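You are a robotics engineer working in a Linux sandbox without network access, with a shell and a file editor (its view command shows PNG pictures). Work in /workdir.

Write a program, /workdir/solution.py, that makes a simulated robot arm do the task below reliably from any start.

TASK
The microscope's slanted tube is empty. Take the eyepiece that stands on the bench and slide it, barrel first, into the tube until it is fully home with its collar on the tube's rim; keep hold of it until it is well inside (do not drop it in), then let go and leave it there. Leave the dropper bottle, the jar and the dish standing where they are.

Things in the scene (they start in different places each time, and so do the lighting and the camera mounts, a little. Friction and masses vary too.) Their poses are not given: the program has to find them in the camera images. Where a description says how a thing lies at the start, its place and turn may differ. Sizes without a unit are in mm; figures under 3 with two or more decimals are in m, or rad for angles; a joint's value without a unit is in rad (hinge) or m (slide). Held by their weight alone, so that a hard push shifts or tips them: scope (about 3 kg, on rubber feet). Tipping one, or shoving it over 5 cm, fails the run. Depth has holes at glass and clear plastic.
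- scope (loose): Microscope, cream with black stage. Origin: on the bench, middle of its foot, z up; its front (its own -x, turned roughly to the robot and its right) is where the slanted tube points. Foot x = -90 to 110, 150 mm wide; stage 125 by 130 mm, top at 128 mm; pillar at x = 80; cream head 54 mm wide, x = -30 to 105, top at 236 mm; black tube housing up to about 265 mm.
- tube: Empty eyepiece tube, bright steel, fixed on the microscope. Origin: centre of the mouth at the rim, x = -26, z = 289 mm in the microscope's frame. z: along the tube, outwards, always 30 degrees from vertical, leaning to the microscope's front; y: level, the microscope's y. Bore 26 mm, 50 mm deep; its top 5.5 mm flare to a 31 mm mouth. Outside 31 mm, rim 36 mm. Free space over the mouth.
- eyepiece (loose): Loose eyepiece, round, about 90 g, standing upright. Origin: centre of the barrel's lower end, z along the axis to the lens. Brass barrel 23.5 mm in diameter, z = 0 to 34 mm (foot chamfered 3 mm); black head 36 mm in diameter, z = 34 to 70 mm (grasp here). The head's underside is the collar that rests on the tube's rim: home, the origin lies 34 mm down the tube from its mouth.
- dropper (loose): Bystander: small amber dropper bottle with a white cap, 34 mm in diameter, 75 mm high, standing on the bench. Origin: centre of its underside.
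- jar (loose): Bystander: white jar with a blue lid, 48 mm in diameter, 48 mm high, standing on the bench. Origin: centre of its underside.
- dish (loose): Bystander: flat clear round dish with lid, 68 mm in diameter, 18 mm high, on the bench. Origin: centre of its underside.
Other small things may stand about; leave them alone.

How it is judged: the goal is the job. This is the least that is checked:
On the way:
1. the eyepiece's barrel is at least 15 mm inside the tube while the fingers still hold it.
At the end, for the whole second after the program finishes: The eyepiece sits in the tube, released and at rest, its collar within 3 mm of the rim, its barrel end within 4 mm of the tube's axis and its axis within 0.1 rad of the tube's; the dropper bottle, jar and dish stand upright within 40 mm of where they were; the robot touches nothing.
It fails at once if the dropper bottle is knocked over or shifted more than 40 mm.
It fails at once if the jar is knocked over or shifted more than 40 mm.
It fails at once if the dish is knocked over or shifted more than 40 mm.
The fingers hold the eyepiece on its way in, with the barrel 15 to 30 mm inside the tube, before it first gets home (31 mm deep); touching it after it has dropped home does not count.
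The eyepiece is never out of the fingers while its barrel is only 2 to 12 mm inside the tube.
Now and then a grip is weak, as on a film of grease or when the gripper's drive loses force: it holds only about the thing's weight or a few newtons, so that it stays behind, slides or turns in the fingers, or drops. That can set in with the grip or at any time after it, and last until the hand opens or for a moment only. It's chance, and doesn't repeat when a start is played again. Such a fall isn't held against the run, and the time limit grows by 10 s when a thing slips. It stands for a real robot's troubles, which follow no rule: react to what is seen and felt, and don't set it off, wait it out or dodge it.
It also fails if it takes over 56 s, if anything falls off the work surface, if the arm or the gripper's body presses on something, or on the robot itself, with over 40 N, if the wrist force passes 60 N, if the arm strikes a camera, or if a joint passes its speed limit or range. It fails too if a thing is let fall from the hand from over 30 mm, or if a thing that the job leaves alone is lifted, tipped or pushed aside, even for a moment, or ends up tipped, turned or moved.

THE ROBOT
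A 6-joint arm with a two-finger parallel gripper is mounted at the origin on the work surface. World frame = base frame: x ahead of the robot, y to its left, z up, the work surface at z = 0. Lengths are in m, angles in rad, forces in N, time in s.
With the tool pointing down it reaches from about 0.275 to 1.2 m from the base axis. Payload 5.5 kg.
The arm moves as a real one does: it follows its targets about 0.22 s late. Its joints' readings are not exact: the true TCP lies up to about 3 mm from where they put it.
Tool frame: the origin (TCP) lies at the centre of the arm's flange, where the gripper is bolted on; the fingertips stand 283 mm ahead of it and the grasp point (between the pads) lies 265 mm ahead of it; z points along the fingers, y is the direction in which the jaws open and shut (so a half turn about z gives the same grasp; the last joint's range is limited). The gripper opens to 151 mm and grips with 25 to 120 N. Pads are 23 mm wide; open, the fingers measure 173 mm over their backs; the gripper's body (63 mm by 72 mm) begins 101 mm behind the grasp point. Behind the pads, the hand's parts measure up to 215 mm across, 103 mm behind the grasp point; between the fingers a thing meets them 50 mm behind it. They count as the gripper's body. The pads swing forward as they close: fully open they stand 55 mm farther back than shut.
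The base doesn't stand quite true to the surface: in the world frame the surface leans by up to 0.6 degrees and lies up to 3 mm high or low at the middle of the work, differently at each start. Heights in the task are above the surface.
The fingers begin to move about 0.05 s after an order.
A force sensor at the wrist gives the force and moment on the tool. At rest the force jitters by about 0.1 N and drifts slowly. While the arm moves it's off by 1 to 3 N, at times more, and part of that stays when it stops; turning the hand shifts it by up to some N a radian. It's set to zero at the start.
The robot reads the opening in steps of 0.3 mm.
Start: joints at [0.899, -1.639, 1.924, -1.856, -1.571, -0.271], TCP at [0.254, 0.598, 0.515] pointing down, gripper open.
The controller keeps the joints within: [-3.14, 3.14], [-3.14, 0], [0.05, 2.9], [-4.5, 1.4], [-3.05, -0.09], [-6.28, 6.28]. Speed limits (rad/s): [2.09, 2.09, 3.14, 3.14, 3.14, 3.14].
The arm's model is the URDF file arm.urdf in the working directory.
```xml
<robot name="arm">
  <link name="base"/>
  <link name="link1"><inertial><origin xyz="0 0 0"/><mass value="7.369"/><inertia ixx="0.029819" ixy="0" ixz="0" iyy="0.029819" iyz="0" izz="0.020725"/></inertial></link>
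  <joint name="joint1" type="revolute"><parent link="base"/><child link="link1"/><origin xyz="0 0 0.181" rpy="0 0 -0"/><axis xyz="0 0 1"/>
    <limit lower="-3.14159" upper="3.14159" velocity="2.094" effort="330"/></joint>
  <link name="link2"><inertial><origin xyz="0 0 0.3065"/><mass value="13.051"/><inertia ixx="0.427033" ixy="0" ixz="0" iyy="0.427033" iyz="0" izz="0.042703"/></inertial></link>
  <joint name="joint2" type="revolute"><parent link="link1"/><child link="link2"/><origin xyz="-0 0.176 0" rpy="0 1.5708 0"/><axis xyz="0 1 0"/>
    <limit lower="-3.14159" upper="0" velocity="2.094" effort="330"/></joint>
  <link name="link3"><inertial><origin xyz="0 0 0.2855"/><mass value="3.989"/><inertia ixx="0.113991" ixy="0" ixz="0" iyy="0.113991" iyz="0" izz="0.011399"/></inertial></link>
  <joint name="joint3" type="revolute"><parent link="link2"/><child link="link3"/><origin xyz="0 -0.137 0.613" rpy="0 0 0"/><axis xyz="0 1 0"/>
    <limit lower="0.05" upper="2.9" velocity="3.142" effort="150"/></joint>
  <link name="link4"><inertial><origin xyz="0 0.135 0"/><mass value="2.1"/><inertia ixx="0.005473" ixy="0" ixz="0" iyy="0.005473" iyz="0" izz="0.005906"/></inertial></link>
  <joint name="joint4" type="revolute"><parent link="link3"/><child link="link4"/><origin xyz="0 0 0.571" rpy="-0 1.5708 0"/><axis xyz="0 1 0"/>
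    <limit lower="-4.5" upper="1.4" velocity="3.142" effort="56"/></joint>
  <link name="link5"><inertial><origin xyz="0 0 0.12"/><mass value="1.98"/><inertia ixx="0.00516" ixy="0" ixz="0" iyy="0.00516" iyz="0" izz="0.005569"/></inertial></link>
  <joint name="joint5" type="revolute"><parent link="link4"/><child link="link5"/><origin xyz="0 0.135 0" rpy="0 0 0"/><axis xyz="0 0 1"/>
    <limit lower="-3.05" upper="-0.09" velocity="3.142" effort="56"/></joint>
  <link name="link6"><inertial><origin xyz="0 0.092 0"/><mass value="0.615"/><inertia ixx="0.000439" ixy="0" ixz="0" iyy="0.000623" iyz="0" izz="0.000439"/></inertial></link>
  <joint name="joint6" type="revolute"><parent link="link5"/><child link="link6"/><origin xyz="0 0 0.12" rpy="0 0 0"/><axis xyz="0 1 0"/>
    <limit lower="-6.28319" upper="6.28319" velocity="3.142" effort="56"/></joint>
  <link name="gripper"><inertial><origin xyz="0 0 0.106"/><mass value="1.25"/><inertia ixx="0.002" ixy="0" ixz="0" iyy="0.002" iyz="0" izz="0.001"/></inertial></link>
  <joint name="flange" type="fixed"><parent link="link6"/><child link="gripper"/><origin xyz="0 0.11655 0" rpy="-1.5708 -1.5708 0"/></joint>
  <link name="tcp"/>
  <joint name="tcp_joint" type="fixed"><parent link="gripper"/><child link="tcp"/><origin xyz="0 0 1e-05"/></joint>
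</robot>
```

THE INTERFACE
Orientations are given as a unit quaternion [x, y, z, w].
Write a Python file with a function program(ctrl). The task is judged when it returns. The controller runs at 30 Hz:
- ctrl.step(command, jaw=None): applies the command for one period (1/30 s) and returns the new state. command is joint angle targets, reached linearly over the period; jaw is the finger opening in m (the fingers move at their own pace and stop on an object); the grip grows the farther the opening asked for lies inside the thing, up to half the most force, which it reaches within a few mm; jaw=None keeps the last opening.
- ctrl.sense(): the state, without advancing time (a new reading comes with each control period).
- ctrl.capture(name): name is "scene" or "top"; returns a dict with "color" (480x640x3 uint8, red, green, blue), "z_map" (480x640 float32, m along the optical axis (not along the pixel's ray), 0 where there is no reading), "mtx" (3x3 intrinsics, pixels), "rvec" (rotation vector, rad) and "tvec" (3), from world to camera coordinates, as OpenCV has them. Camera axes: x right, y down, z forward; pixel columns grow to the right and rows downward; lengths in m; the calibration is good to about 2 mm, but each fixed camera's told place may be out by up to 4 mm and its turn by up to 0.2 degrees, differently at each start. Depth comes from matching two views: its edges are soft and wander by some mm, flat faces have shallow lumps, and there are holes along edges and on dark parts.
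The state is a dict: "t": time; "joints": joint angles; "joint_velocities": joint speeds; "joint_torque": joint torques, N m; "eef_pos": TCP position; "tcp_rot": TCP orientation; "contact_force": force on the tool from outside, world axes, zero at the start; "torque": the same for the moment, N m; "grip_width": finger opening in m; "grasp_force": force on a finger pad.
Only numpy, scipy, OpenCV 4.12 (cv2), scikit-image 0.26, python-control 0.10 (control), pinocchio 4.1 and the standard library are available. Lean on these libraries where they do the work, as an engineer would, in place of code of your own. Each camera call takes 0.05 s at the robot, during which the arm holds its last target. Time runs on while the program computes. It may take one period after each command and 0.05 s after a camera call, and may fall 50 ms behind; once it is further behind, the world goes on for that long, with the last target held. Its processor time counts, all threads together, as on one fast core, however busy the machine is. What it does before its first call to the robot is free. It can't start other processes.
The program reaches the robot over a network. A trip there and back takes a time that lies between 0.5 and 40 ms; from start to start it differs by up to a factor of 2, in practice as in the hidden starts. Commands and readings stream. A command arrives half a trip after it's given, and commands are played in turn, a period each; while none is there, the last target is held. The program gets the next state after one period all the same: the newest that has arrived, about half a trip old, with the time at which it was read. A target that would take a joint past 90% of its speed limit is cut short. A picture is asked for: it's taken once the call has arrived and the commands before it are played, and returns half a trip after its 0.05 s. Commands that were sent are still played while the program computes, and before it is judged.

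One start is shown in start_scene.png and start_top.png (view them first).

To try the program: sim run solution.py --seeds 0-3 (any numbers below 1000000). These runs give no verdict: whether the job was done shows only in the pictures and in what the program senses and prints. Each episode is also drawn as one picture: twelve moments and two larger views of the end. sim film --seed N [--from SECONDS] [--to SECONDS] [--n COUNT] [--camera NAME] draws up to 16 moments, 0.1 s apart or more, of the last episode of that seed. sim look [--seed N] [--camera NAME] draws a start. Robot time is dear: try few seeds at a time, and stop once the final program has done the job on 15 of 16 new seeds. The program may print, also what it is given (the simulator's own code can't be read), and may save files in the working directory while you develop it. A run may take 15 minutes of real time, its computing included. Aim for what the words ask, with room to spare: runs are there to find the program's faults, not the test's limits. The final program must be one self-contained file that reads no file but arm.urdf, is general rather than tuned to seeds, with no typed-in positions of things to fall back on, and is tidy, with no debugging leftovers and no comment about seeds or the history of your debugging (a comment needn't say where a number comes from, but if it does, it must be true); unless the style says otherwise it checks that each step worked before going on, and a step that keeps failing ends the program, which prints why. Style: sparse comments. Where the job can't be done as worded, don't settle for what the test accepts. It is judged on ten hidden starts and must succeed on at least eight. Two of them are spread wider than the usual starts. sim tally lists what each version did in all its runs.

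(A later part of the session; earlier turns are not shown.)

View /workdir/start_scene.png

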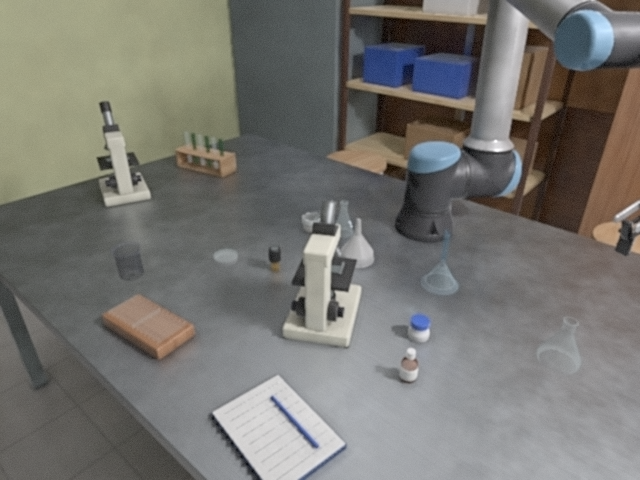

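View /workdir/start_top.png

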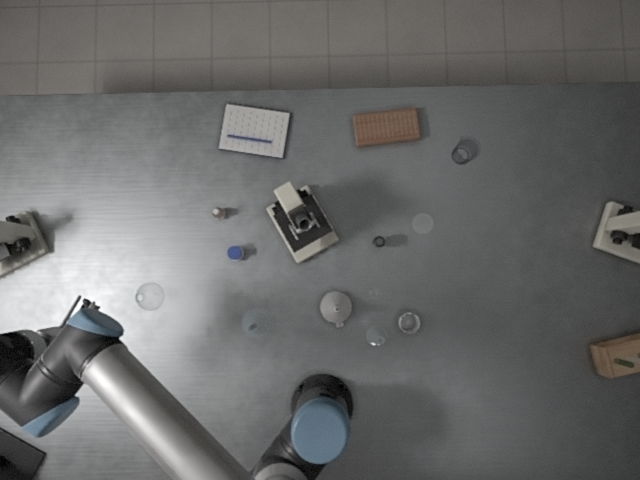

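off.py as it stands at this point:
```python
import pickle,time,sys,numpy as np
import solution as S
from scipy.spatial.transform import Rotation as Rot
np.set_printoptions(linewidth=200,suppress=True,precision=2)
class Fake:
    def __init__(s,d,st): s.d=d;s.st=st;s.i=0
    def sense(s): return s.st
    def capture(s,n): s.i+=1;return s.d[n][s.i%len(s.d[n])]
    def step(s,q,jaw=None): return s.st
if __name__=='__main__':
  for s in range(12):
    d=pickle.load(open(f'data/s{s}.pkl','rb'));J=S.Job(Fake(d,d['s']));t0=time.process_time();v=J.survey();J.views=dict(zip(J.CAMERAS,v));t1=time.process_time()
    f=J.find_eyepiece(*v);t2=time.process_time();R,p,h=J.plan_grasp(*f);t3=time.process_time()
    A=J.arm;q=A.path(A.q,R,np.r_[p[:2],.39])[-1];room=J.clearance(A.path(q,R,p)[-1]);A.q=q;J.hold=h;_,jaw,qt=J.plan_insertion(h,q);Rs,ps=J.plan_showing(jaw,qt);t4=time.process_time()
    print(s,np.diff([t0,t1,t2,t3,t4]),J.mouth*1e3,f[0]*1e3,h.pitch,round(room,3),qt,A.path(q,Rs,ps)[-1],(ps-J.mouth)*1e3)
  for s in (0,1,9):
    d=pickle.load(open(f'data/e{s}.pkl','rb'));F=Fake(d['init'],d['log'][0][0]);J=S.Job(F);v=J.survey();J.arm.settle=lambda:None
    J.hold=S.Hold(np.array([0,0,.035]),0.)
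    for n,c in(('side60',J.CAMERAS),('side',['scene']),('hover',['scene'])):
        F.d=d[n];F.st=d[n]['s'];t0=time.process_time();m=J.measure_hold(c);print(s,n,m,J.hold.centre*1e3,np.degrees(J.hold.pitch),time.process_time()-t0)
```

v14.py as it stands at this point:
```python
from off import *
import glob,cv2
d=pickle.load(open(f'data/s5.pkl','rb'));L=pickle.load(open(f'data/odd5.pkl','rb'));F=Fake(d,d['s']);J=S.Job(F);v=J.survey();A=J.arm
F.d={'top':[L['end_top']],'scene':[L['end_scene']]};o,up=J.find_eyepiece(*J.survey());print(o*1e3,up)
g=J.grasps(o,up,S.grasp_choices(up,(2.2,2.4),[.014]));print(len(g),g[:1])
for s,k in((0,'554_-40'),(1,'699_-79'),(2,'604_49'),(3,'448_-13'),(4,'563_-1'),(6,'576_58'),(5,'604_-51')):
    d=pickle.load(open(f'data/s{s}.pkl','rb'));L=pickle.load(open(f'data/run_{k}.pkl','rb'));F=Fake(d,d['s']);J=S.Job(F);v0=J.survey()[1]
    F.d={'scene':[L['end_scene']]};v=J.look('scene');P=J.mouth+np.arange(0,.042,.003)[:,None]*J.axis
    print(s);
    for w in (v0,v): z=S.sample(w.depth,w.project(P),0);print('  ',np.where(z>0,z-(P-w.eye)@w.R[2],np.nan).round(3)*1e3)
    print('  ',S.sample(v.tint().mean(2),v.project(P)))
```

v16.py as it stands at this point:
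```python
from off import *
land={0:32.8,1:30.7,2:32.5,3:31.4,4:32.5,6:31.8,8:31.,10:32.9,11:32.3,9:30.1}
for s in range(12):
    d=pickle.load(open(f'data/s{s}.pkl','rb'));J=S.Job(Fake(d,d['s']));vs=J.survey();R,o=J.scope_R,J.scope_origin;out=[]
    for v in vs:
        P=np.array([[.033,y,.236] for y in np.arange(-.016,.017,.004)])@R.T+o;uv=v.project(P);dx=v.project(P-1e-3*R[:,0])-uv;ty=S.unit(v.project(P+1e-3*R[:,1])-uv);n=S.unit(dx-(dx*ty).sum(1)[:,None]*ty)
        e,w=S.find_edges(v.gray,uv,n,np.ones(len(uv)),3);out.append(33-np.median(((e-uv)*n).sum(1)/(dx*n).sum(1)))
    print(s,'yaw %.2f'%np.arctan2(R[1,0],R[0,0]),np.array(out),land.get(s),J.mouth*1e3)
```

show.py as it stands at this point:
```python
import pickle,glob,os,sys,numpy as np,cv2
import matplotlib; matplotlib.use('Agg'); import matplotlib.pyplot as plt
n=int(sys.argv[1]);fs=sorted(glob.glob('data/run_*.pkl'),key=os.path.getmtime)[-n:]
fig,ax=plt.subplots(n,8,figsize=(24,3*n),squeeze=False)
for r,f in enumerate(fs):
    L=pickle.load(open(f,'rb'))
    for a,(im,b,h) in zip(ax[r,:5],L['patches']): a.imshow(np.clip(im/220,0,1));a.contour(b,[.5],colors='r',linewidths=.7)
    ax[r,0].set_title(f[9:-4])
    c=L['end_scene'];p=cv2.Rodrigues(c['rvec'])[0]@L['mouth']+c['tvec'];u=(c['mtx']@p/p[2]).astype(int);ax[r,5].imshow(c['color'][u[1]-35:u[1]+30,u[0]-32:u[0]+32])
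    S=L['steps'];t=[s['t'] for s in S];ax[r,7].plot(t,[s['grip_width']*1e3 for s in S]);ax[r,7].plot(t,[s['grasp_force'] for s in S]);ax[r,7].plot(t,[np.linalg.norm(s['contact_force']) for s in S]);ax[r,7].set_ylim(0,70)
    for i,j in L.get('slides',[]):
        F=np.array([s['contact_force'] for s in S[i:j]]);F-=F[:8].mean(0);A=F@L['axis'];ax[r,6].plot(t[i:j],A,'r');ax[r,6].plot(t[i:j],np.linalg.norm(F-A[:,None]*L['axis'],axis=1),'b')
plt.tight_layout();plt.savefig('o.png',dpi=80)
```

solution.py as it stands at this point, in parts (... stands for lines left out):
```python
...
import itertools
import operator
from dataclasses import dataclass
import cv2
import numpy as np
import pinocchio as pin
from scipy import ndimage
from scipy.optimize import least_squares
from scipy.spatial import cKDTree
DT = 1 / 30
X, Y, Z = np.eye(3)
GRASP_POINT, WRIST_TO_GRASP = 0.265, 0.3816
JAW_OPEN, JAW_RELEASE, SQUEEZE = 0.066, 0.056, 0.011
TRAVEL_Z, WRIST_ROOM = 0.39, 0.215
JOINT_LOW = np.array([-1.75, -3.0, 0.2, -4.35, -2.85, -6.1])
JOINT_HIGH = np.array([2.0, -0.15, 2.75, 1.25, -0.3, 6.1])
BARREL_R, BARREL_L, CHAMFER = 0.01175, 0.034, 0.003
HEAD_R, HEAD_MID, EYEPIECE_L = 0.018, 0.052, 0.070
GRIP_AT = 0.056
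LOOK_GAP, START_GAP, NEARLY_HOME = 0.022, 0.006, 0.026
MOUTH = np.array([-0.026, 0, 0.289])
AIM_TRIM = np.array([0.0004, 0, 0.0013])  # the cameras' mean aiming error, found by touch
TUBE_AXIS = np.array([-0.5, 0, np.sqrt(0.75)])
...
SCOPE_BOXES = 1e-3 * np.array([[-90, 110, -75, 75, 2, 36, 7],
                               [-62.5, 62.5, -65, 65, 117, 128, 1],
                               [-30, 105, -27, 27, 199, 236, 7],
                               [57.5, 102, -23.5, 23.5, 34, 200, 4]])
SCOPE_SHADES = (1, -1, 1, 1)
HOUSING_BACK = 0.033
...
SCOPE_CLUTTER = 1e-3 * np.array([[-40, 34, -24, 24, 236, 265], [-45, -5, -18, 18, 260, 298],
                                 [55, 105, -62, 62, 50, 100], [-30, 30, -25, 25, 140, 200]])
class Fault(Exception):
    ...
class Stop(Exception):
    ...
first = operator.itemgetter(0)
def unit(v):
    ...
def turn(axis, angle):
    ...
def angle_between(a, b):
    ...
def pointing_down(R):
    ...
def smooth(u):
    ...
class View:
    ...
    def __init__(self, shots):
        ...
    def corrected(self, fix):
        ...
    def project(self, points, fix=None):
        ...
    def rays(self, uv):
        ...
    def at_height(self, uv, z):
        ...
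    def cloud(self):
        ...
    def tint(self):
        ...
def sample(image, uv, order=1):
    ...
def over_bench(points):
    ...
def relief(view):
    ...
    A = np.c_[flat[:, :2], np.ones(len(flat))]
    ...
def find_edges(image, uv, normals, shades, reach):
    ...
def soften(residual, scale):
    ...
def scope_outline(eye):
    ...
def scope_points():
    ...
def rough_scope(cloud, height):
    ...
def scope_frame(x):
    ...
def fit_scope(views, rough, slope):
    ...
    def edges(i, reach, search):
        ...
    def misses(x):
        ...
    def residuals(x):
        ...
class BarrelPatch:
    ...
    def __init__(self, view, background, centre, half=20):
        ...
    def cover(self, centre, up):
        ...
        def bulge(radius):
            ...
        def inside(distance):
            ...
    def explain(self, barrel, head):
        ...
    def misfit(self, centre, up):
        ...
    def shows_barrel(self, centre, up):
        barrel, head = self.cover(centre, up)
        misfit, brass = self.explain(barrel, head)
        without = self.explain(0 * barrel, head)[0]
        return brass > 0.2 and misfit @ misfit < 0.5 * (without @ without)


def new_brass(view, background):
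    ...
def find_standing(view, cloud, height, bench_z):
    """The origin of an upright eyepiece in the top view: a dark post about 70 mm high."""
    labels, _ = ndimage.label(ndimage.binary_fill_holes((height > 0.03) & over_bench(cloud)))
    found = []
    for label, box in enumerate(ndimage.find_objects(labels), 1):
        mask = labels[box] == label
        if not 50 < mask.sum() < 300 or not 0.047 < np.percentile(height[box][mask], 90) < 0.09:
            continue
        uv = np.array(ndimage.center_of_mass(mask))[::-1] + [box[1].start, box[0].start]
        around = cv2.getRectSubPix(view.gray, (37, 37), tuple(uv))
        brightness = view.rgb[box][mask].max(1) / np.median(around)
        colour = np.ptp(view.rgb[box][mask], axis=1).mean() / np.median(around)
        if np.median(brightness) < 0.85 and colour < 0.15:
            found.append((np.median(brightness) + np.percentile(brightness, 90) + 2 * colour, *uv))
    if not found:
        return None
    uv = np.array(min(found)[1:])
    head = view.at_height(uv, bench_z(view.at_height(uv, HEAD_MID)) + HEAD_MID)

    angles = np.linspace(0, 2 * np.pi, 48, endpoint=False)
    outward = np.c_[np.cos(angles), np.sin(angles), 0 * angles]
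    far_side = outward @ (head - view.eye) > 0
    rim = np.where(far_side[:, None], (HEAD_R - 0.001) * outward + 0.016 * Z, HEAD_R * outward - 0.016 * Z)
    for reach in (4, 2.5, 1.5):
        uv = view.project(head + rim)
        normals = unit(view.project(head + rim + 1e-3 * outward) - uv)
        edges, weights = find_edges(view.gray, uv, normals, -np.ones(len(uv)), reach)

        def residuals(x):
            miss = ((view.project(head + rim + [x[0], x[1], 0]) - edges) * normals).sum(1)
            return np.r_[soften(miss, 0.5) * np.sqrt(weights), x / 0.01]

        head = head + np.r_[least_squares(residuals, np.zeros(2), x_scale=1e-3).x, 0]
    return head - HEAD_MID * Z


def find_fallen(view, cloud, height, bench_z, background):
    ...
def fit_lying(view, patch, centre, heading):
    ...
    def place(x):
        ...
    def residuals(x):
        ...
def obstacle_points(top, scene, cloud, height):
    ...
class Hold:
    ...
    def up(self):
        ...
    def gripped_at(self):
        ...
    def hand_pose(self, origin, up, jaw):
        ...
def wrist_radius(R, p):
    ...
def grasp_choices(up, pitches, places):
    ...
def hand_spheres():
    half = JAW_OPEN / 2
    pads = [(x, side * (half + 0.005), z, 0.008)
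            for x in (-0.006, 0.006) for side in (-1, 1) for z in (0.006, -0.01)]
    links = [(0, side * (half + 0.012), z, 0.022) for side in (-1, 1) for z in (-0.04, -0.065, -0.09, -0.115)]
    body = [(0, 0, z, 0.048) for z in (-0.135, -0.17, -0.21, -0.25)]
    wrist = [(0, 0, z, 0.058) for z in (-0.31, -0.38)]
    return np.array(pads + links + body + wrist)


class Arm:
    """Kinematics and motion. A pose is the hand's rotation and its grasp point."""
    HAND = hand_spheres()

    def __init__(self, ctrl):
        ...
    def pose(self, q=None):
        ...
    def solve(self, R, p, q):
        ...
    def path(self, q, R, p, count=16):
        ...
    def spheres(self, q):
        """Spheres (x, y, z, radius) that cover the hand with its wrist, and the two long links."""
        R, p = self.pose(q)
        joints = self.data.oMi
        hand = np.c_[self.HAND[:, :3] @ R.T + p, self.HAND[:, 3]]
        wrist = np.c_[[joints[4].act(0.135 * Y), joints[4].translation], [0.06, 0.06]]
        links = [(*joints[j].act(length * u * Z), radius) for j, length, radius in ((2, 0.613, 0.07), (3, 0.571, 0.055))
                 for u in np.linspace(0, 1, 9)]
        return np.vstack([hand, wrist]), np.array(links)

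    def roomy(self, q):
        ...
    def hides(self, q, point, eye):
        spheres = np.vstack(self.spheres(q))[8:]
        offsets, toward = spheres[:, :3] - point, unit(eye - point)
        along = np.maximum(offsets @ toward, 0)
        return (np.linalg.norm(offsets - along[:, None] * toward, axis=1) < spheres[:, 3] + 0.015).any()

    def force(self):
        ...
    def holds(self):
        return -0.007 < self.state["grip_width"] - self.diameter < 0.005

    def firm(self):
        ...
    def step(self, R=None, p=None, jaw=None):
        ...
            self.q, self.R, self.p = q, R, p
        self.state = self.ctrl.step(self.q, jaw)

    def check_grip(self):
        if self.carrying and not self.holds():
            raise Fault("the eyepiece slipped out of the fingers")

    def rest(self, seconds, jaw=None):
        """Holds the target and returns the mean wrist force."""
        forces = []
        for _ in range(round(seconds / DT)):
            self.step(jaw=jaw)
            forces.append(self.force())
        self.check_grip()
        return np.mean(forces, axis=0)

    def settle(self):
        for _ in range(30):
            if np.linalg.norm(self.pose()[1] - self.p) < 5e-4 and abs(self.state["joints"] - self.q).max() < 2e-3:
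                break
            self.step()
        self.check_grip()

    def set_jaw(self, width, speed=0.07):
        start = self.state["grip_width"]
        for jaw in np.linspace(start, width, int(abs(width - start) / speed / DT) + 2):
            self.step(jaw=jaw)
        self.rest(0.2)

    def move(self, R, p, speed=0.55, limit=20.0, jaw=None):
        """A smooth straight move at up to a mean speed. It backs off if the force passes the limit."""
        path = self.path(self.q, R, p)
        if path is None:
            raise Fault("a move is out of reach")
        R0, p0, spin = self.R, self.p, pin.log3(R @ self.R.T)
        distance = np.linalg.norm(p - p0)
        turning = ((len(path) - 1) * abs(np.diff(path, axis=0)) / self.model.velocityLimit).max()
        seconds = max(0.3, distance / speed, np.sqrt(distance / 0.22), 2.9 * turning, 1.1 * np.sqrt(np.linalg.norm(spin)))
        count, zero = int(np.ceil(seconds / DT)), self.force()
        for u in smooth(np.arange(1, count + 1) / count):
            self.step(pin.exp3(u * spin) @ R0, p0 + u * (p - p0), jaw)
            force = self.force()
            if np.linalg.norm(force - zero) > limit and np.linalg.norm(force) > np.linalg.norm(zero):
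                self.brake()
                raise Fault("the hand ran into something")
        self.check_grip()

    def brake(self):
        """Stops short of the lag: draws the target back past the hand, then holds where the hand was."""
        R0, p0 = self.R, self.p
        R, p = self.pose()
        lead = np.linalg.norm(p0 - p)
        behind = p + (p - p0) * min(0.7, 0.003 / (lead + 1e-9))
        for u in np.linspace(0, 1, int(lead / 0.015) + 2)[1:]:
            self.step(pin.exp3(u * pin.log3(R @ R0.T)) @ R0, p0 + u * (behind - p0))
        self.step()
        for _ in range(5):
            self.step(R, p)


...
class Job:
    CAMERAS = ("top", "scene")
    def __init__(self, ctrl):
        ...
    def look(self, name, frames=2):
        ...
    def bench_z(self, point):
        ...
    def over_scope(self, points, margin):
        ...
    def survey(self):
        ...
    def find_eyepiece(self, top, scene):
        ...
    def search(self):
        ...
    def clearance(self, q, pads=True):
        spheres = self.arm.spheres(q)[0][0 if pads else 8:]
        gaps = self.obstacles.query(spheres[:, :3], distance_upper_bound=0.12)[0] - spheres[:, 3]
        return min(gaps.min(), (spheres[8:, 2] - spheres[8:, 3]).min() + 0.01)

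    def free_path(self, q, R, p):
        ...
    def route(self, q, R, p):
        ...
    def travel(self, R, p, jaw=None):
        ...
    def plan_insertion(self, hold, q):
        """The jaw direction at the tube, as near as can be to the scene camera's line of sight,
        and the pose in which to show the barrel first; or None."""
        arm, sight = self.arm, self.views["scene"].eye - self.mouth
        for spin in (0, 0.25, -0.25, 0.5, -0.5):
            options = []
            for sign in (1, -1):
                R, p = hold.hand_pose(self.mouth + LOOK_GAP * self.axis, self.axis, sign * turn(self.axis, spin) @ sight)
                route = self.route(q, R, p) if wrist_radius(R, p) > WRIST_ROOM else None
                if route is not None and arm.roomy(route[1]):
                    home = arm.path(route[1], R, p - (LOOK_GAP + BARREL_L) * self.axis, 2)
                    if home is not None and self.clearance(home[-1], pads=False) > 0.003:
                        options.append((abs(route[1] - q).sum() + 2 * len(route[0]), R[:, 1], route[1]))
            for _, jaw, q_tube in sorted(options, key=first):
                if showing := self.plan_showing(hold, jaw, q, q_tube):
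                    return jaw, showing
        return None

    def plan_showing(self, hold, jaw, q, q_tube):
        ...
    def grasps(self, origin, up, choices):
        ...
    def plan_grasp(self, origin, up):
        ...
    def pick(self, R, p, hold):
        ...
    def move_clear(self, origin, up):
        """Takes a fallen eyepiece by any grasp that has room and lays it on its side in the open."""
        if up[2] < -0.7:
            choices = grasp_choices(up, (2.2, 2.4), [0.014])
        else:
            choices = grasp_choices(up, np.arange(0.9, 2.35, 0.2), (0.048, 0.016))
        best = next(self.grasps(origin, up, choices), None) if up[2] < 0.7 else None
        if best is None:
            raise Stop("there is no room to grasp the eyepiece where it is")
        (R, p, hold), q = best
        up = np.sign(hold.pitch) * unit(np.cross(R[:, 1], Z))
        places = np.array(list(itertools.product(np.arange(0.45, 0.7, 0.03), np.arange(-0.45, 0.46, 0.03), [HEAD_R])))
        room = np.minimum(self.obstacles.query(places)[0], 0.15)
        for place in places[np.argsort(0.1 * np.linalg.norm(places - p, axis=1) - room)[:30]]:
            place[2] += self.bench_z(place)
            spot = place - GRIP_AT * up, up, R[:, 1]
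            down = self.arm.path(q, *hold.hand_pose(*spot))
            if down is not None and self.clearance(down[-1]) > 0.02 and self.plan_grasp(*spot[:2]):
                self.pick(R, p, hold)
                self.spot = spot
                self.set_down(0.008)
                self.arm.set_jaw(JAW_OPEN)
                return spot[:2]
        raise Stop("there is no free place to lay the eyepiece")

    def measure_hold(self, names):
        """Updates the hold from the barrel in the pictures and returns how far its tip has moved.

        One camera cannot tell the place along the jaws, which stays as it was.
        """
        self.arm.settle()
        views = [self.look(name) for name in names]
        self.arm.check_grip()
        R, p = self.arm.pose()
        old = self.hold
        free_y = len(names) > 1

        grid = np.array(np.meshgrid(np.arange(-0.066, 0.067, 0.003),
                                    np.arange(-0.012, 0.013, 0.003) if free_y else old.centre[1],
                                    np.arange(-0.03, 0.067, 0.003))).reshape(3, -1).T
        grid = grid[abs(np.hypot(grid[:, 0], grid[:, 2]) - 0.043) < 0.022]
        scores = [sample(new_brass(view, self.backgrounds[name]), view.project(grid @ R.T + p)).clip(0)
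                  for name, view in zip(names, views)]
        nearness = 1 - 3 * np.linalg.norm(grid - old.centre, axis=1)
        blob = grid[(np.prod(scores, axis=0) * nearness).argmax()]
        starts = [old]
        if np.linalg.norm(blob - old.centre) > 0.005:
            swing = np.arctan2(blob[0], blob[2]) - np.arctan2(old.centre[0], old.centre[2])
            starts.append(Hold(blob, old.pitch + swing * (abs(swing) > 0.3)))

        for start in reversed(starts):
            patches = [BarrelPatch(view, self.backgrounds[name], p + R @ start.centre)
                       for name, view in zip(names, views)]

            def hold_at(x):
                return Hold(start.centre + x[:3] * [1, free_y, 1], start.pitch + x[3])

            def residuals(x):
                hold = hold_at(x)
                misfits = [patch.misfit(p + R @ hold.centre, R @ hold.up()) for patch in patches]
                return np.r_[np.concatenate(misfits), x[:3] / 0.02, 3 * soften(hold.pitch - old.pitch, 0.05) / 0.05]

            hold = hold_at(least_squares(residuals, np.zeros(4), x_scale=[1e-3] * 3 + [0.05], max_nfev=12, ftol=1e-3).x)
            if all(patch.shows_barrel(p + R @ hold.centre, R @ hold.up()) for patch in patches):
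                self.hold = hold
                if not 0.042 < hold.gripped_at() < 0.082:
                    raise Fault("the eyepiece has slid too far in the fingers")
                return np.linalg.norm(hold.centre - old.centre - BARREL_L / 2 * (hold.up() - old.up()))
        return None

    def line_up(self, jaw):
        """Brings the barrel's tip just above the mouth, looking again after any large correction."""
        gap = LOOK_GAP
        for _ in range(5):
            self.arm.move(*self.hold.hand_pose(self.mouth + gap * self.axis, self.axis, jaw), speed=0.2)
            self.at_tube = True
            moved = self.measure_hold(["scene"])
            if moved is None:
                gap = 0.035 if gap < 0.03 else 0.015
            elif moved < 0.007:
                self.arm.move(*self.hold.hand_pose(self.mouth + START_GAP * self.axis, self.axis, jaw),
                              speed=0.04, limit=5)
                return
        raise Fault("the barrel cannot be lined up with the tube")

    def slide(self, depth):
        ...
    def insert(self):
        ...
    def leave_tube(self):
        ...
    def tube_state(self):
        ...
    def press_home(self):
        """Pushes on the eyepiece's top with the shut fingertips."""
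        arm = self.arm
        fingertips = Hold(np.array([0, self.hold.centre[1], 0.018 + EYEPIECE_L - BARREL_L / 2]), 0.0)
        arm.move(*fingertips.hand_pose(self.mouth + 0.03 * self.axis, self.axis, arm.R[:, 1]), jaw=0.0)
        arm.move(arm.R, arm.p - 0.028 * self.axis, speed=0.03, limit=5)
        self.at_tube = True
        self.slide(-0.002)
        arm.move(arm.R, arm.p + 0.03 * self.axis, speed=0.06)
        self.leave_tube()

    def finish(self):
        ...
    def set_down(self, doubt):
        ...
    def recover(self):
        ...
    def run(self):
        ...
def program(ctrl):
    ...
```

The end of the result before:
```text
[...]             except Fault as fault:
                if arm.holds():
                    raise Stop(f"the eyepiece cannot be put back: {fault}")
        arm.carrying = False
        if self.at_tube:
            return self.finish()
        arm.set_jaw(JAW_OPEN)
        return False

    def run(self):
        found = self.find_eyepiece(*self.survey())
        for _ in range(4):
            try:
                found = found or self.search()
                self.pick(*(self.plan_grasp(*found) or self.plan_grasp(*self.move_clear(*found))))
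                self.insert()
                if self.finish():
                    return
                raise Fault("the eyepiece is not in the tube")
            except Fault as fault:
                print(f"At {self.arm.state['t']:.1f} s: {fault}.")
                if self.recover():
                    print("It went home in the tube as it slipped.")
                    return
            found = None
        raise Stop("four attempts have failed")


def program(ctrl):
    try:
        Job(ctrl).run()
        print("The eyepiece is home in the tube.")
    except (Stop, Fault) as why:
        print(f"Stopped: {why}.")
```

```bash
cd /workdir; python - <<'E'
t=open('solution.py').read()
def rep(a,b):
    global t
    assert t.count(a)==1,(t.count(a),a)
    t=t.replace(a,b)
rep("""return -0.007 < self.state["grip_width"] - self.diameter < 0.005""","""return 0.0015 - SQUEEZE < self.state["grip_width"] - self.diameter < 0.005""")
rep("brass > 0.2 and misfit @ misfit < 0.5 *","brass > 0.17 and misfit @ misfit < 0.6 *")
rep("def rest(self, seconds, jaw=None):","def rest(self, seconds):")
rep("""            self.step(jaw=jaw)
            forces""","""            self.step()
            forces""")
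rep("speed=0.04, limit=5)","speed=0.04, limit=7)")
rep("speed=0.03, limit=5)","speed=0.03, limit=7)")
open('solution.py','w').write(t)
E
cat > v20.py <<'E'
from off import *
import cv2,glob
from scipy import ndimage
def cands(view):
    cloud,height,_=S.relief(view);labels,_=ndimage.label(ndimage.binary_fill_holes((height>.03)&S.over_bench(cloud)));out=[]
    for label,box in enumerate(ndimage.find_objects(labels),1):
        mask=labels[box]==label
        if not 25<mask.sum()<400: continue
        uv=np.array(ndimage.center_of_mass(mask))[::-1]+[box[1].start,box[0].start];around=cv2.getRectSubPix(view.gray,(37,37),tuple(uv))
        b=view.rgb[box][mask].max(1)/np.median(around);c=np.ptp(view.rgb[box][mask],axis=1).mean()/np.median(around)
        out.append((np.median(b),np.percentile(b,90),c,mask.sum(),np.percentile(height[box][mask],90)*1e3,*view.at_height(uv,.05)[:2]))
    return np.array(sorted(out))
for s in range(12):
    d=pickle.load(open(f'data/s{s}.pkl','rb'));print(s);print(cands(S.View(d['top'][:3]))[:4])
print('end pictures: no eyepiece on the bench')
for f in sorted(glob.glob('data/run_*'))+glob.glob('data/lying*'):
    v=S.View([pickle.load(open(f,'rb'))['end_top']]);c,h,_=S.relief(v);k=cands(v);print(f,S.find_standing(v,c,h,lambda p:0),k[0] if len(k) else '')
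E
python v20.py
```

```text
0
[[  0.45   1.01   0.    30.   369.2    0.34   0.71]
 [  0.58   0.79   0.01 120.    59.01   0.53   0.34]
 [  0.9    0.96   0.37 141.    50.28   0.42  -0.24]
 [  1.19   1.29   0.4   34.    34.47   0.85  -0.21]]
1
[[  0.61   0.96   0.01 144.    62.55   0.42   0.22]
 [  1.19   1.23   0.38  64.    34.25   0.83  -0.13]
 [  1.2    1.26   0.58 114.    47.61   0.43  -0.34]
 [  1.21   1.24   0.4  151.    34.12   0.82  -0.28]]
2
[[  0.54   0.75   0.01  62.    60.35   0.41  -0.22]
 [  1.2    1.24   0.43 100.    33.79   0.83  -0.15]
 [  1.21   1.28   0.56 112.    44.97   0.65  -0.32]]
3
[[  0.51   0.78   0.01 125.    56.24   0.47   0.37]
 [  1.02   1.11   0.4  149.    47.98   0.6   -0.3 ]
 [  1.16   1.25   0.33 383.    35.98   0.86  -0.28]]
4
[[  0.65   0.87   0.02 135.    63.64   0.45  -0.17]
 [  0.97   1.04   0.37 128.    49.98   0.62   0.34]
 [  1.16   1.21   0.37  93.    35.61   0.88  -0.23]
 [  1.2    1.37   0.04  37.    65.87   0.47   0.28]]
5
[[  0.68   1.02   0.03 153.    58.61   0.68  -0.23]
 [  1.22   1.31   0.53 154.    45.49   0.42   0.26]
 [  1.22   1.26   0.38  33.    35.16   0.87  -0.17]
 [  1.27   1.79   0.03  33.   288.58   0.33   0.74]]
6
[[  0.59   0.66   0.02  28.   286.14   0.31   0.75]
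 [  0.62   0.79   0.02 123.    59.64   0.42  -0.29]
 [  0.98   1.03   0.35 121.    47.07   0.59   0.33]
 [  1.14   1.24   0.35 374.    36.25   0.84  -0.15]]
7
[[  0.47   0.6    0.01 127.    57.74   0.41   0.41]
 [  1.11   1.16   0.32  37.    35.33   0.88  -0.15]
 [  1.13   1.2    0.34  72.    34.7    0.82  -0.14]
 [  1.28   1.35   0.6  141.    47.46   0.65  -0.33]]
8
[[  0.45   0.61   0.02  59.    55.54   0.54   0.27]
 [  0.9    0.96   0.38 138.    49.83   0.54  -0.33]
 [  1.13   1.23   0.34  40.    36.89   0.87  -0.21]
 [  1.16   1.22   0.36  52.    35.78   0.86  -0.2 ]]
9
[[  0.43   0.95   0.04  58.   373.88   0.33   0.7 ]
 [  0.57   0.79   0.   125.    59.28   0.63  -0.29]
 [  0.76   0.79   0.25 109.    46.4    0.56   0.36]
 [  1.18   1.23   0.41 333.    37.92   0.85  -0.15]]
10
[[  0.63   0.79   0.03 150.    59.91   0.54   0.37]
 [  1.1    1.2    0.49 125.    45.55   0.56  -0.3 ]
 [  1.1    1.15   0.37  39.    33.93   0.81  -0.14]
 [  1.16   1.21   0.37  34.    32.81   0.83  -0.3 ]]
11
[[  0.4    0.78   0.    75.    62.12   0.53   0.38]
 [  0.89   0.96   0.37 146.    47.59   0.43   0.28]
 [  1.15   1.2    0.43  36.    34.41   0.83  -0.13]
 [  1.19   1.25   0.44  45.    34.25   0.81  -0.21]]
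end pictures: no eyepiece on the bench
data/run_448_-13.pkl None [  1.02   1.1    0.39 166.    47.78   0.6   -0.3 ]
data/run_454_-17.pkl None [  0.23   1.24   0.04  57.   100.84   0.58  -0.02]
data/run_479_-52.pkl None [ 1.09  1.15  0.31 54.   37.85  0.83 -0.31]
data/run_531_-147.pkl None [  0.97   1.35   0.01  54.   427.1    0.54  -0.2 ]
data/run_534_-76.pkl None [  0.75   0.8    0.25 109.    46.81   0.56   0.36]
data/run_549_-130.pkl None [  1.09   1.2    0.47 129.    46.87   0.57  -0.3 ]
data/run_554_-40.pkl None [  0.79   1.7    0.01  91.   439.3    0.56  -0.05]
data/run_557_72.pkl None [  0.68   1.39   0.03 134.   340.78   0.58   0.02]
data/run_563_-1.pkl None [  0.67   1.03   0.14 103.   222.52   0.19   0.18]
data/run_565_61.pkl None [  0.57   0.79   0.19  94.   231.02   0.18   0.16]
data/run_575_58.pkl None [ 0.55  1.08  0.11 51.   37.59  0.48 -0.22]
data/run_576_58.pkl None [  0.56   0.59   0.1   39.   219.2    0.18   0.19]
data/run_581_-74.pkl None [  0.39   0.56   0.01  45.   153.87   0.68  -0.06]
data/run_592_-33.pkl None [  0.59   1.02   0.01 120.   153.26   0.68  -0.04]
data/run_599_34.pkl None [  0.68   0.84   0.18  60.   217.81   0.19   0.17]
data/run_602_-56.pkl None [  0.78   0.83   0.05  30.   423.75   0.24  -0.31]
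data/run_604_-50.pkl None [  0.49   1.45   0.03 101.   143.66   0.71  -0.06]
data/run_604_-51.pkl None [  0.48   1.02   0.02  87.   149.05   0.71  -0.07]
data/run_604_49.pkl None [ 1.1   1.15  0.36 30.   35.9   0.9  -0.29]
data/run_617_20.pkl None [  0.75   1.28   0.03  66.   349.56   0.6   -0.  ]
data/run_699_-79.pkl None [  0.74   0.98   0.01 184.   430.77   0.72  -0.2 ]
data/lying4.pkl None [ 0.44  0.71  0.02 59.   37.11  0.48 -0.07]
data/lying6.pkl None [ 0.55  1.08  0.11 51.   37.59  0.48 -0.22]
data/lying5.pkl None [  0.49   1.45   0.03 101.   143.66   0.71  -0.06]
```

```bash
cd /workdir; python - <<'E'
t=open('solution.py').read()
def rep(a,b):
    global t
    assert t.count(a)==1,(t.count(a),a)
    t=t.replace(a,b)
rep("""    labels, _ = ndimage.label(ndimage.binary_fill_holes((height > 0.03) & over_bench(cloud)))
""","""    raised = (height > 0.03) & over_bench(cloud)
    raised |= ~view.valid & ndimage.binary_closing(raised, np.ones((7, 7)))
    labels, _ = ndimage.label(ndimage.binary_fill_holes(raised))
""")
rep("if not 50 < mask.sum() < 300 or not 0.047 < np.percentile(height[box][mask], 90) < 0.09:","if not 40 < mask.sum() < 300 or not 0.047 < np.percentile(height[box][mask & view.valid[box]], 90) < 0.09:")
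rep("if np.median(brightness) < 0.85 and colour < 0.15:","if np.median(brightness) < 0.9 and colour < 0.16:")
rep("colour = np.ptp(view.rgb[box][mask], axis=1).mean() / np.median(around)","colour = np.ptp(view.rgb[box][mask] / bench, axis=1).mean()")
rep("around = cv2.getRectSubPix(view.gray, (37, 37), tuple(uv))","bench = np.median(cv2.getRectSubPix(view.rgb.astype(np.uint8), (37, 37), tuple(uv)), axis=(0, 1)) + 1")
rep("brightness = view.rgb[box][mask].max(1) / np.median(around)","brightness = (view.rgb[box][mask] / bench).max(1)")
open('solution.py','w').write(t)
E
cat > v21.py <<'E'
from off import *
import copy
from multiprocessing import Pool
def one(s):
    d=pickle.load(open(f'data/s{s}.pkl','rb'));J=S.Job(Fake(d,d['s']));e0=J.find_eyepiece(*J.survey())[0];m0=J.mouth;out=[]
    for k,g in enumerate(([1,1,1],[.55,.55,.55],[1.5,1.5,1.5],[1.12,1,.85])):
        D={n:[dict(d[n][k],color=np.clip(d[n][k]['color']*np.array(g),0,255).astype(np.uint8))] for n in('top','scene')}
        J=S.Job(Fake(D,d['s']))
        try: e=J.find_eyepiece(*J.survey())[0];out.append('%.1f/%.1f'%(np.linalg.norm(J.mouth-m0)*1e3,np.linalg.norm(e-e0)*1e3))
        except Exception as ex: out.append(repr(ex))
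    return s,e0*1e3,out
with Pool(4) as P:
    for r in P.map(one,range(12)):print(*r)
E
OMP_NUM_THREADS=1 python v21.py; python v20.py | grep -c None;  python v20.py | grep pkl | grep -v None; python v14.py | head -1
```

```text
0 [527.81 341.56   3.93] ['0.1/0.2', '0.5/0.3', '1.3/1.4', '0.2/0.2']
1 [423.02 221.53  -0.02] ['0.1/0.2', '0.8/1.2', '2.7/2.6', '0.2/0.3']
2 [ 405.42 -222.86   -3.25] ['0.1/0.2', '0.7/1.0', '1.7/1.6', '0.0/0.2']
3 [471.81 374.52  -1.25] ['0.2/0.2', '0.7/0.6', '3.8/4.2', '0.1/0.3']
4 [ 453.68 -165.8     0.48] ['0.2/0.2', '0.7/0.5', '1.5/1.2', '0.4/0.5']
5 [ 677.43 -231.54   -2.43] ['0.1/0.2', '0.7/0.6', '1.9/2.0', '0.1/0.2']
6 [ 428.27 -290.     -1.67] ['0.1/0.1', '0.7/1.4', '1.3/1.3', '0.3/0.2']
7 [404.74 406.69   2.49] ['0.1/0.1', '0.9/0.7', '1.4/1.5', '0.1/0.1']
8 [542.41 268.6   -1.22] ['0.2/0.2', '1.0/0.7', '2.7/3.0', '0.2/0.2']
9 [ 625.24 -292.85   -1.87] ['0.3/0.4', '2.3/2.3', '0.3/0.8', '0.1/0.2']
10 [544.21 367.56   2.82] ['0.0/0.1', '0.3/0.3', '1.3/1.5', '0.4/0.4']
11 [533.01 375.88  -2.2 ] ['0.1/0.2', '0.9/0.6', '2.1/2.4', '0.2/0.3']
23
data/run_699_-79.pkl [0.6  0.35 0.  ] [  0.74   0.98   0.01 184.   430.77   0.72  -0.2 ]
[ 657.73 -126.18   68.69] [-0. -0. -1.]
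Traceback (most recent call last):
  File "/workdir/v14.py", line 5, in <module>
    g=J.grasps(o,up,S.grasp_choices(up,(2.2,2.4),[.014]));print(len(g),g[:1])
                                                                ~~~^^^
TypeError: object of type 'generator' has no len()
```

```bash
cd /workdir; cat > v22.py <<'E'
from off import *
import cv2,glob
from scipy import ndimage
def cands(view):
    cloud,height,_=S.relief(view);raised=(height>.03)&S.over_bench(cloud);raised|=~view.valid&ndimage.binary_closing(raised,np.ones((7,7)))
    labels,_=ndimage.label(ndimage.binary_fill_holes(raised));out=[]
    for label,box in enumerate(ndimage.find_objects(labels),1):
        mask=labels[box]==label
        if not 40<mask.sum()<300: continue
        h=np.percentile(height[box][mask&view.valid[box]],90)
        if not .042<h<.09: continue
        uv=np.array(ndimage.center_of_mass(mask))[::-1]+[box[1].start,box[0].start];bench=np.median(cv2.getRectSubPix(view.rgb.astype(np.uint8),(37,37),tuple(uv)),axis=(0,1))+1
        I=view.rgb[box][mask]/bench;b=I.max(1);core=cv2.getRectSubPix(view.rgb.astype(np.uint8),(7,7),tuple(uv))/bench
        out.append((np.median(b),np.percentile(b,90),np.ptp(I,axis=1).mean(),core.max(2).mean(),core.max(),mask.sum(),h*1e3,*view.at_height(uv,.05)[:2],cv2.getRectSubPix(view.rgb.astype(np.uint8),(25,25),tuple(uv))))
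    return out
A=[]
for s in range(12):
    d=pickle.load(open(f'data/s{s}.pkl','rb'))
    for k in ([0],[1],[0,1,2]): A+=cands(S.View([d['top'][i] for i in k]))
for f in sorted(glob.glob('data/run_*')): A+=cands(S.View([pickle.load(open(f,'rb'))['end_top']]))
A=[a for a in A if a[2]<.22];A.sort(key=lambda a:a[3]);print('med p90 colour core coremax area h x y')
for a in A: print(np.array(a[:-1]))
ims=[a[-1] for a in A];ims+=[0*ims[0]]*(-len(ims)%12)
cv2.imwrite('o.png',cv2.resize(np.vstack([np.hstack(ims[i:i+12]) for i in range(0,len(ims),12)])[...,::-1],None,fx=4,fy=4))
E
python v22.py
```

View /workdir/o.png

```text
med p90 colour core coremax area h x y
[ 0.45  0.56  0.    0.41  0.56 91.   62.28  0.53  0.38]
[ 0.4   0.6   0.    0.42  0.6  95.   64.19  0.41  0.4 ]
[  0.45   0.73   0.     0.43   0.62 108.    62.12   0.53   0.38]
[ 0.45  0.76  0.01  0.44  0.92 86.   66.02  0.52  0.38]
[  0.47   0.6    0.01   0.46   0.6  127.    59.92   0.41   0.41]
[  0.47   0.61   0.01   0.47   0.61 125.    61.55   0.41   0.41]
[  0.47   0.7    0.01   0.48   0.61 108.    59.48   0.48   0.37]
[  0.51   0.77   0.01   0.49   0.61 125.    56.96   0.47   0.37]
[  0.51   0.71   0.01   0.5    0.62 119.    57.65   0.47   0.37]
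[ 0.53  0.74  0.    0.5   0.85 76.   61.32  0.53  0.34]
[  0.59   0.86   0.01   0.52   0.68 124.    60.63   0.53   0.34]
[  0.61   0.96   0.01   0.52   0.72 140.    66.6    0.42   0.22]
[ 0.57  1.    0.    0.53  0.85 99.   62.83  0.52  0.34]
[  0.6    0.95   0.01   0.54   0.72 145.    63.69   0.42   0.22]
[ 0.53  0.68  0.01  0.54  0.7  93.   58.47  0.54  0.27]
[ 0.52  0.68  0.01  0.55  0.69 96.   55.54  0.54  0.27]
[ 0.51  0.68  0.01  0.55  0.69 79.   54.98  0.54  0.27]
[  0.58   0.91   0.01   0.55   0.74 145.    63.4    0.42   0.22]
[  0.6    0.81   0.01   0.58   0.73 156.    61.68   0.55   0.36]
[  0.57   0.8    0.01   0.59   0.73 121.    61.77   0.63  -0.3 ]
[  0.61   0.76   0.01   0.59   0.72 155.    67.79   0.54   0.36]
[  0.58   0.79   0.01   0.6    0.72 125.    61.83   0.63  -0.29]
[  0.58   0.77   0.01   0.6    0.72 126.    62.17   0.63  -0.29]
[  0.65   0.86   0.02   0.6    0.73 138.    64.06   0.45  -0.17]
[  0.69   0.94   0.01   0.6    0.74 149.    65.12   0.45  -0.17]
[ 0.6   0.73  0.01  0.6   0.72 95.   60.27  0.41 -0.22]
[ 0.57  0.72  0.01  0.61  0.72 80.   61.86  0.41 -0.22]
[ 0.61  0.74  0.01  0.61  0.73 86.   59.16  0.41 -0.23]
[  0.61   0.76   0.01   0.61   0.72 150.    61.43   0.54   0.37]
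[  0.6    0.75   0.02   0.61   0.72 110.    64.5    0.46  -0.16]
[  0.61   0.77   0.01   0.63   0.71 123.    61.27   0.42  -0.29]
[  0.63   0.89   0.01   0.63   0.72 130.    64.08   0.42  -0.29]
[  0.6    0.72   0.01   0.64   0.72 114.    61.56   0.43  -0.29]
[  0.66   0.99   0.02   0.66   0.82 136.    63.15   0.68  -0.24]
[  0.66   0.98   0.01   0.68   0.82 153.    60.67   0.68  -0.23]
[  0.64   0.83   0.02   0.69   0.82 124.    60.     0.68  -0.23]
[ 0.92  1.07  0.03  0.87  1.07 45.   71.72  0.41  0.33]
[ 0.9   1.35  0.08  0.91  1.37 81.   68.25  0.6   0.35]
[ 0.92  1.36  0.09  0.94  1.4  49.   69.07  0.6   0.35]
[ 0.95  1.39  0.09  0.94  1.41 46.   70.3   0.6   0.35]
[ 0.96  1.12  0.04  0.95  1.14 45.   74.44  0.54  0.38]
[ 0.93  1.34  0.09  0.95  1.39 43.   69.36  0.61  0.35]
[ 1.09  1.43  0.09  1.02  1.44 49.   72.23  0.42 -0.24]
[ 0.99  1.35  0.08  1.02  1.36 48.   75.41  0.43  0.27]
[ 1.03  1.34  0.06  1.07  1.36 43.   70.61  0.48  0.28]
[ 1.11  1.35  0.06  1.08  1.36 42.   65.87  0.47  0.28]
[ 1.2   1.38  0.11  1.11  1.39 41.   69.69  0.49  0.24]
[ 1.2   1.38  0.1   1.12  1.39 42.   70.28  0.49  0.24]
[ 1.2   1.38  0.04  1.12  1.41 46.   72.72  0.55 -0.37]
[ 1.29  1.43  0.05  1.14  1.5  45.   69.07  0.59 -0.38]
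[ 1.33  1.44  0.05  1.17  1.5  45.   70.31  0.59 -0.38]
[ 1.44  1.65  0.08  1.27  1.66 45.   69.87  0.41 -0.25]
```

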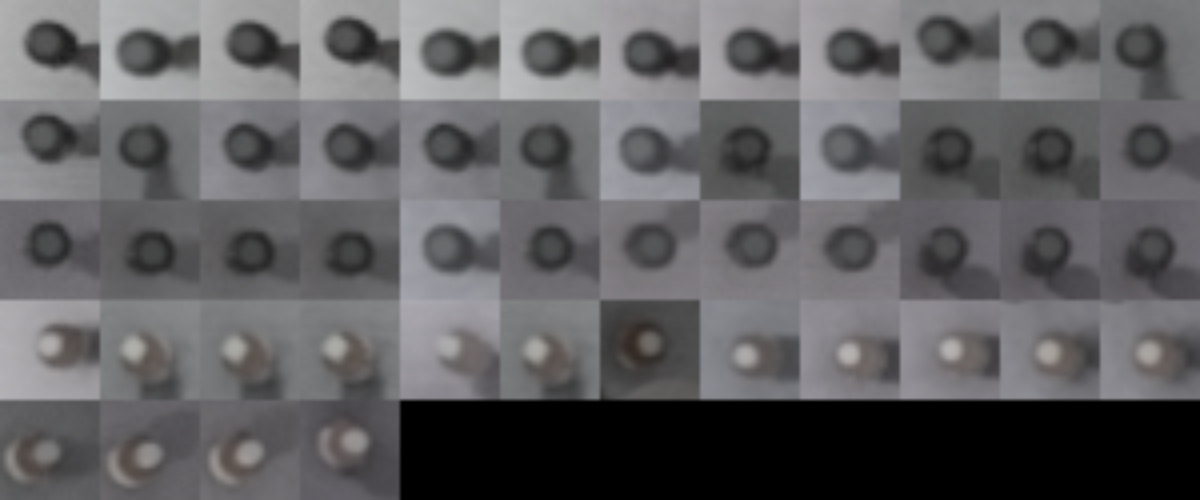

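```bash
cd /workdir; python - <<'E'
t=open('solution.py').read()
def rep(a,b):
    global t
    assert t.count(a)==1,(t.count(a),a)
    t=t.replace(a,b)
i=t.index("        if not 40 < mask.sum() < 300");j=t.index("    uv = np.array(min(found)[1:])")
t=t[:i]+'''        if not 50 < mask.sum() < 300 or not 0.047 < np.percentile(height[box][mask & view.valid[box]], 90) < 0.09:
            continue
        uv = np.array(ndimage.center_of_mass(mask))[::-1] + [box[1].start, box[0].start]
        bench = np.median(cv2.getRectSubPix(view.rgb.astype(np.uint8), (37, 37), tuple(uv)), axis=(0, 1)) + 1
        colours = view.rgb[box][mask] / bench
        paleness = np.median(colours.max(1)) + 2 * np.ptp(colours, axis=1).mean()
        if paleness < 0.87:
            found.append((paleness, *uv))
    if not found:
        return None
'''+t[j:]
rep("""        links = [(*joints[j].act(length * u * Z), radius) for j, length, radius in ((2, 0.613, 0.07), (3, 0.571, 0.055))
                 for u in np.linspace(0, 1, 9)]""","""        links = [(*joints[j].act(length * u * Z), radius)
                 for j, length, radius in ((2, 0.613, 0.07), (3, 0.571, 0.055)) for u in np.linspace(0, 1, 9)]""")
rep("""        seconds = max(0.3, distance / speed, np.sqrt(distance / 0.22), 2.9 * turning, 1.1 * np.sqrt(np.linalg.norm(spin)))""","""        seconds = max(0.3, distance / speed, np.sqrt(distance / 0.22),
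                      2.9 * turning, 1.1 * np.sqrt(np.linalg.norm(spin)))""")
rep("""                R, p = hold.hand_pose(self.mouth + LOOK_GAP * self.axis, self.axis, sign * turn(self.axis, spin) @ sight)
""","""                jaw = sign * turn(self.axis, spin) @ sight
                R, p = hold.hand_pose(self.mouth + LOOK_GAP * self.axis, self.axis, jaw)
""")
rep("""            hold = hold_at(least_squares(residuals, np.zeros(4), x_scale=[1e-3] * 3 + [0.05], max_nfev=12, ftol=1e-3).x)
""","""            fit = least_squares(residuals, np.zeros(4), x_scale=[1e-3] * 3 + [0.05], max_nfev=12, ftol=1e-3)
            hold = hold_at(fit.x)
""")
rep("""        places = np.array(list(itertools.product(np.arange(0.45, 0.7, 0.03), np.arange(-0.45, 0.46, 0.03), [HEAD_R])))
""","""        places = np.array([(x, y, HEAD_R) for x in np.arange(0.45, 0.7, 0.03) for y in np.arange(-0.45, 0.46, 0.03)])
""")
rep("    HAND = hand_spheres()\n","    HAND, PAD_SPHERES = hand_spheres(), 8\n")
rep("np.vstack(self.spheres(q))[8:]","np.vstack(self.spheres(q))[self.PAD_SPHERES:]")
rep("""        spheres = self.arm.spheres(q)[0][0 if pads else 8:]
        gaps = self.obstacles.query(spheres[:, :3], distance_upper_bound=0.12)[0] - spheres[:, 3]
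        return min(gaps.min(), (spheres[8:, 2] - spheres[8:, 3]).min() + 0.01)
""","""        hand = self.arm.spheres(q)[0]
        body = hand[Arm.PAD_SPHERES:]
        spheres = hand if pads else body
        gaps = self.obstacles.query(spheres[:, :3], distance_upper_bound=0.12)[0] - spheres[:, 3]
        return min(gaps.min(), (body[:, 2] - body[:, 3]).min() + 0.01)
""")
open('solution.py','w').write(t)
E
awk 'length>120{print FILENAME": "FNR}' solution.py; python v20.py | grep pkl | grep -v None; OMP_NUM_THREADS=1 python v21.py | grep -c Error
for c in "30 45" "31 85" "32 -30"; do set -- $c; (cat solution.py dev_tail.py; cat <<E
_I={}
_wrap('pick',lambda s,a,r:_I.setdefault('t',len(_LOG['steps'])))
def INJECT(s):
    if $2<0:
        if 'g' not in _I and _LOG['steps'] and _LOG['steps'][-1]['grasp_force']>30: _I['g']=len(_LOG['steps'])
        if 'g' in _I and 10<len(_LOG['steps'])-_I['g']<50: return .04
    elif 't' in _I and $2<len(_LOG['steps'])-_I['t']<$2+11: return .04
E
) > dev.py; sim run dev.py --seeds $1; done
```

```text
0
seed 30: ran (41.23 s, 0.97 s of it while the program computed)
  peaks (forces smoothed over 0.04 s; joint_speed as a share of its limit): {'wrist_N': 10.91, 'joint_speed': 0.62}
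  printed:
      0.5 mouth [504.79  83.19 287.86] yaw 0.76
      0.5 eyepiece (array([ 518.22, -168.91,   -1.12]), array([-0.01,  0.  ,  1.  ]))
    The grip is weak; gripping again.
     10.8 picked [ 0.  0. 39.] pitch 0.0 at 56.0 w 33.1 F 61
    At 13.1 s: the eyepiece slipped out of the fingers.
     18.2 mouth [504.88  83.11 287.72] yaw 0.76
     18.2 eyepiece (array([712.01,  70.82,  16.81]), array([-0.71,  0.7 ,  0.  ]))
     19.0 eyepiece (array([712.1 ,  70.95,  16.81]), array([-0.72,  0.7 ,  0.  ]))
     26.3 picked [-38.41  -0.     9.74] pitch -85.9 at 56.0 w 32.3 F 61
     29.6 2 cams 1.7 [-39.94  -0.69   9.39] pitch -85.9 at 57.5 w 32.3 F 61  [0.31 0.00] [0.31 0.00] [0.33 0.01] [0.38 0.45]
     32.2 1 cams 4.8 [-43.99  -0.69  11.99] pitch -86.0 at 61.7 w 32.3 F 61  [0.38 0.03]
     37.7 slide depth 32.5 max axial 7.1 lat before home 0.5 side shift (tool) [ 0.   -0.02  0.01]
     39.8 home
    The eyepiece is home in the tube.
seed 30 drawn, picture: /workdir/pics/film_42_30.png
1 run
seed 31: stopped at 56.00 s: out of time (56.0 s, 1.25 s of it while the program computed)
  peaks (forces smoothed over 0.04 s; joint_speed as a share of its limit): {'wrist_N': 9.64, 'joint_speed': 0.61}
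  printed:
      0.4 mouth [ 586.48 -180.36  290.2 ] yaw 0.67
      0.4 eyepiece (array([461.31, 159.3 ,   0.44]), array([-0.01, -0.01,  1.  ]))
      8.8 picked [-0. -0. 39.] pitch 0.0 at 56.0 w 33.4 F 61
     10.9 2 cams 6.1 [ 5.74  1.34 37.39] pitch -0.2 at 54.4 w 33.4 F 61  [0.40 0.01] [0.44 0.01]
     13.5 1 cams 27.2 [ 0.76  1.34 64.1 ] pitch -0.2 at 81.1 w 31.3 F 58  [0.31 0.08]
     14.5 1 cams 3.6 [ 4.21  1.34 63.87] pitch 0.3 at 80.9 w 31.3 F 58  [0.42 0.03]
     18.7 slide depth 3.5 max axial 8.9 lat before home 1.6 side shift (tool) [-0.   -0.08  0.  ]
     18.9 proud
    The barrel stuck 4 mm down the tube; lining it up again.
     20.2 1 cams 0.1 [ 4.25  1.34 63.81] pitch 0.4 at 80.8 w 31.3 F 58  [0.41 0.02]
     24.4 slide depth 3.5 max axial 8.3 lat before home 1.8 side shift (tool) [ 0.03 -0.13 -0.  ]
     24.6 proud
    The barrel stuck 4 mm down the tube; lining it up again.
     25.8 1 cams 0.1 [ 4.29  1.34 63.87] pitch 0.5 at 80.9 w 31.3 F 58  [0.42 0.02]
     30.0 slide depth 3.6 max axial 8.6 lat before home 1.5 side shift (tool) [ 0.02 -0.1  -0.  ]
     30.2 empty
    The barrel stuck 4 mm down the tube; lining it up again.
    At 30.9 s: the barrel keeps sticking in the tube.
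     39.5 put back
     43.6 mouth [ 586.63 -180.17  290.31] yaw 0.67
     43.6 eyepiece (array([461.71, 174.18,  18.45]), array([-0.75,  0.66,  0.  ]))
     44.2 eyepiece (array([461.72, 174.2 ,  18.45]), array([-0.75,  0.66,  0.  ]))
     52.1 picked [-31.58   0.    23.93] pitch -63.0 at 56.0 w 32.3 F 61
     55.5 2 cams 3.1 [-32.07  -1.34  26.74] pitch -63.4 at 57.7 w 32.3 F 61  [0.38 0.00] [0.38 0.00] [0.41 0.01] [0.45 0.01]
seed 31 drawn, picture: /workdir/pics/film_43_31.png
1 run
seed 32: ran (40.13 s, 0.84 s of it while the program computed)
  peaks (forces smoothed over 0.04 s; joint_speed as a share of its limit): {'wrist_N': 35.72, 'joint_speed': 0.58}
  printed:
      0.4 mouth [441.42 100.05 289.63] yaw 0.56
      0.4 eyepiece (array([398.12, 284.87,  -0.68]), array([-0.01, -0.  ,  1.  ]))
    At 8.0 s: the hand ran into something.
     14.7 put back
     18.5 mouth [441.5  100.19 289.85] yaw 0.56
     18.5 eyepiece (array([392.5 , 287.68,  -0.57]), array([-0.01, -0.  ,  1.  ]))
     19.1 eyepiece (array([392.45, 287.98,  -0.55]), array([-0.01, -0.  ,  1.  ]))
     25.9 picked [ 0. -0. 39.] pitch 0.0 at 56.0 w 33.1 F 61
     28.3 2 cams 3.6 [-0.09  2.74 41.32] pitch 0.1 at 58.3 w 33.1 F 61  [0.36 0.01] [0.43 0.11]
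     30.8 1 cams 6.8 [-6.43  2.74 38.11] pitch 1.5 at 54.9 w 33.1 F 61  [0.42 0.02]
     36.6 slide depth 33.3 max axial 8.8 lat before home 0.6 side shift (tool) [ 0.02 -0.01 -0.  ]
     38.7 home
    The eyepiece is home in the tube.
seed 32 drawn, picture: /workdir/pics/film_44_32.png
1 run
```

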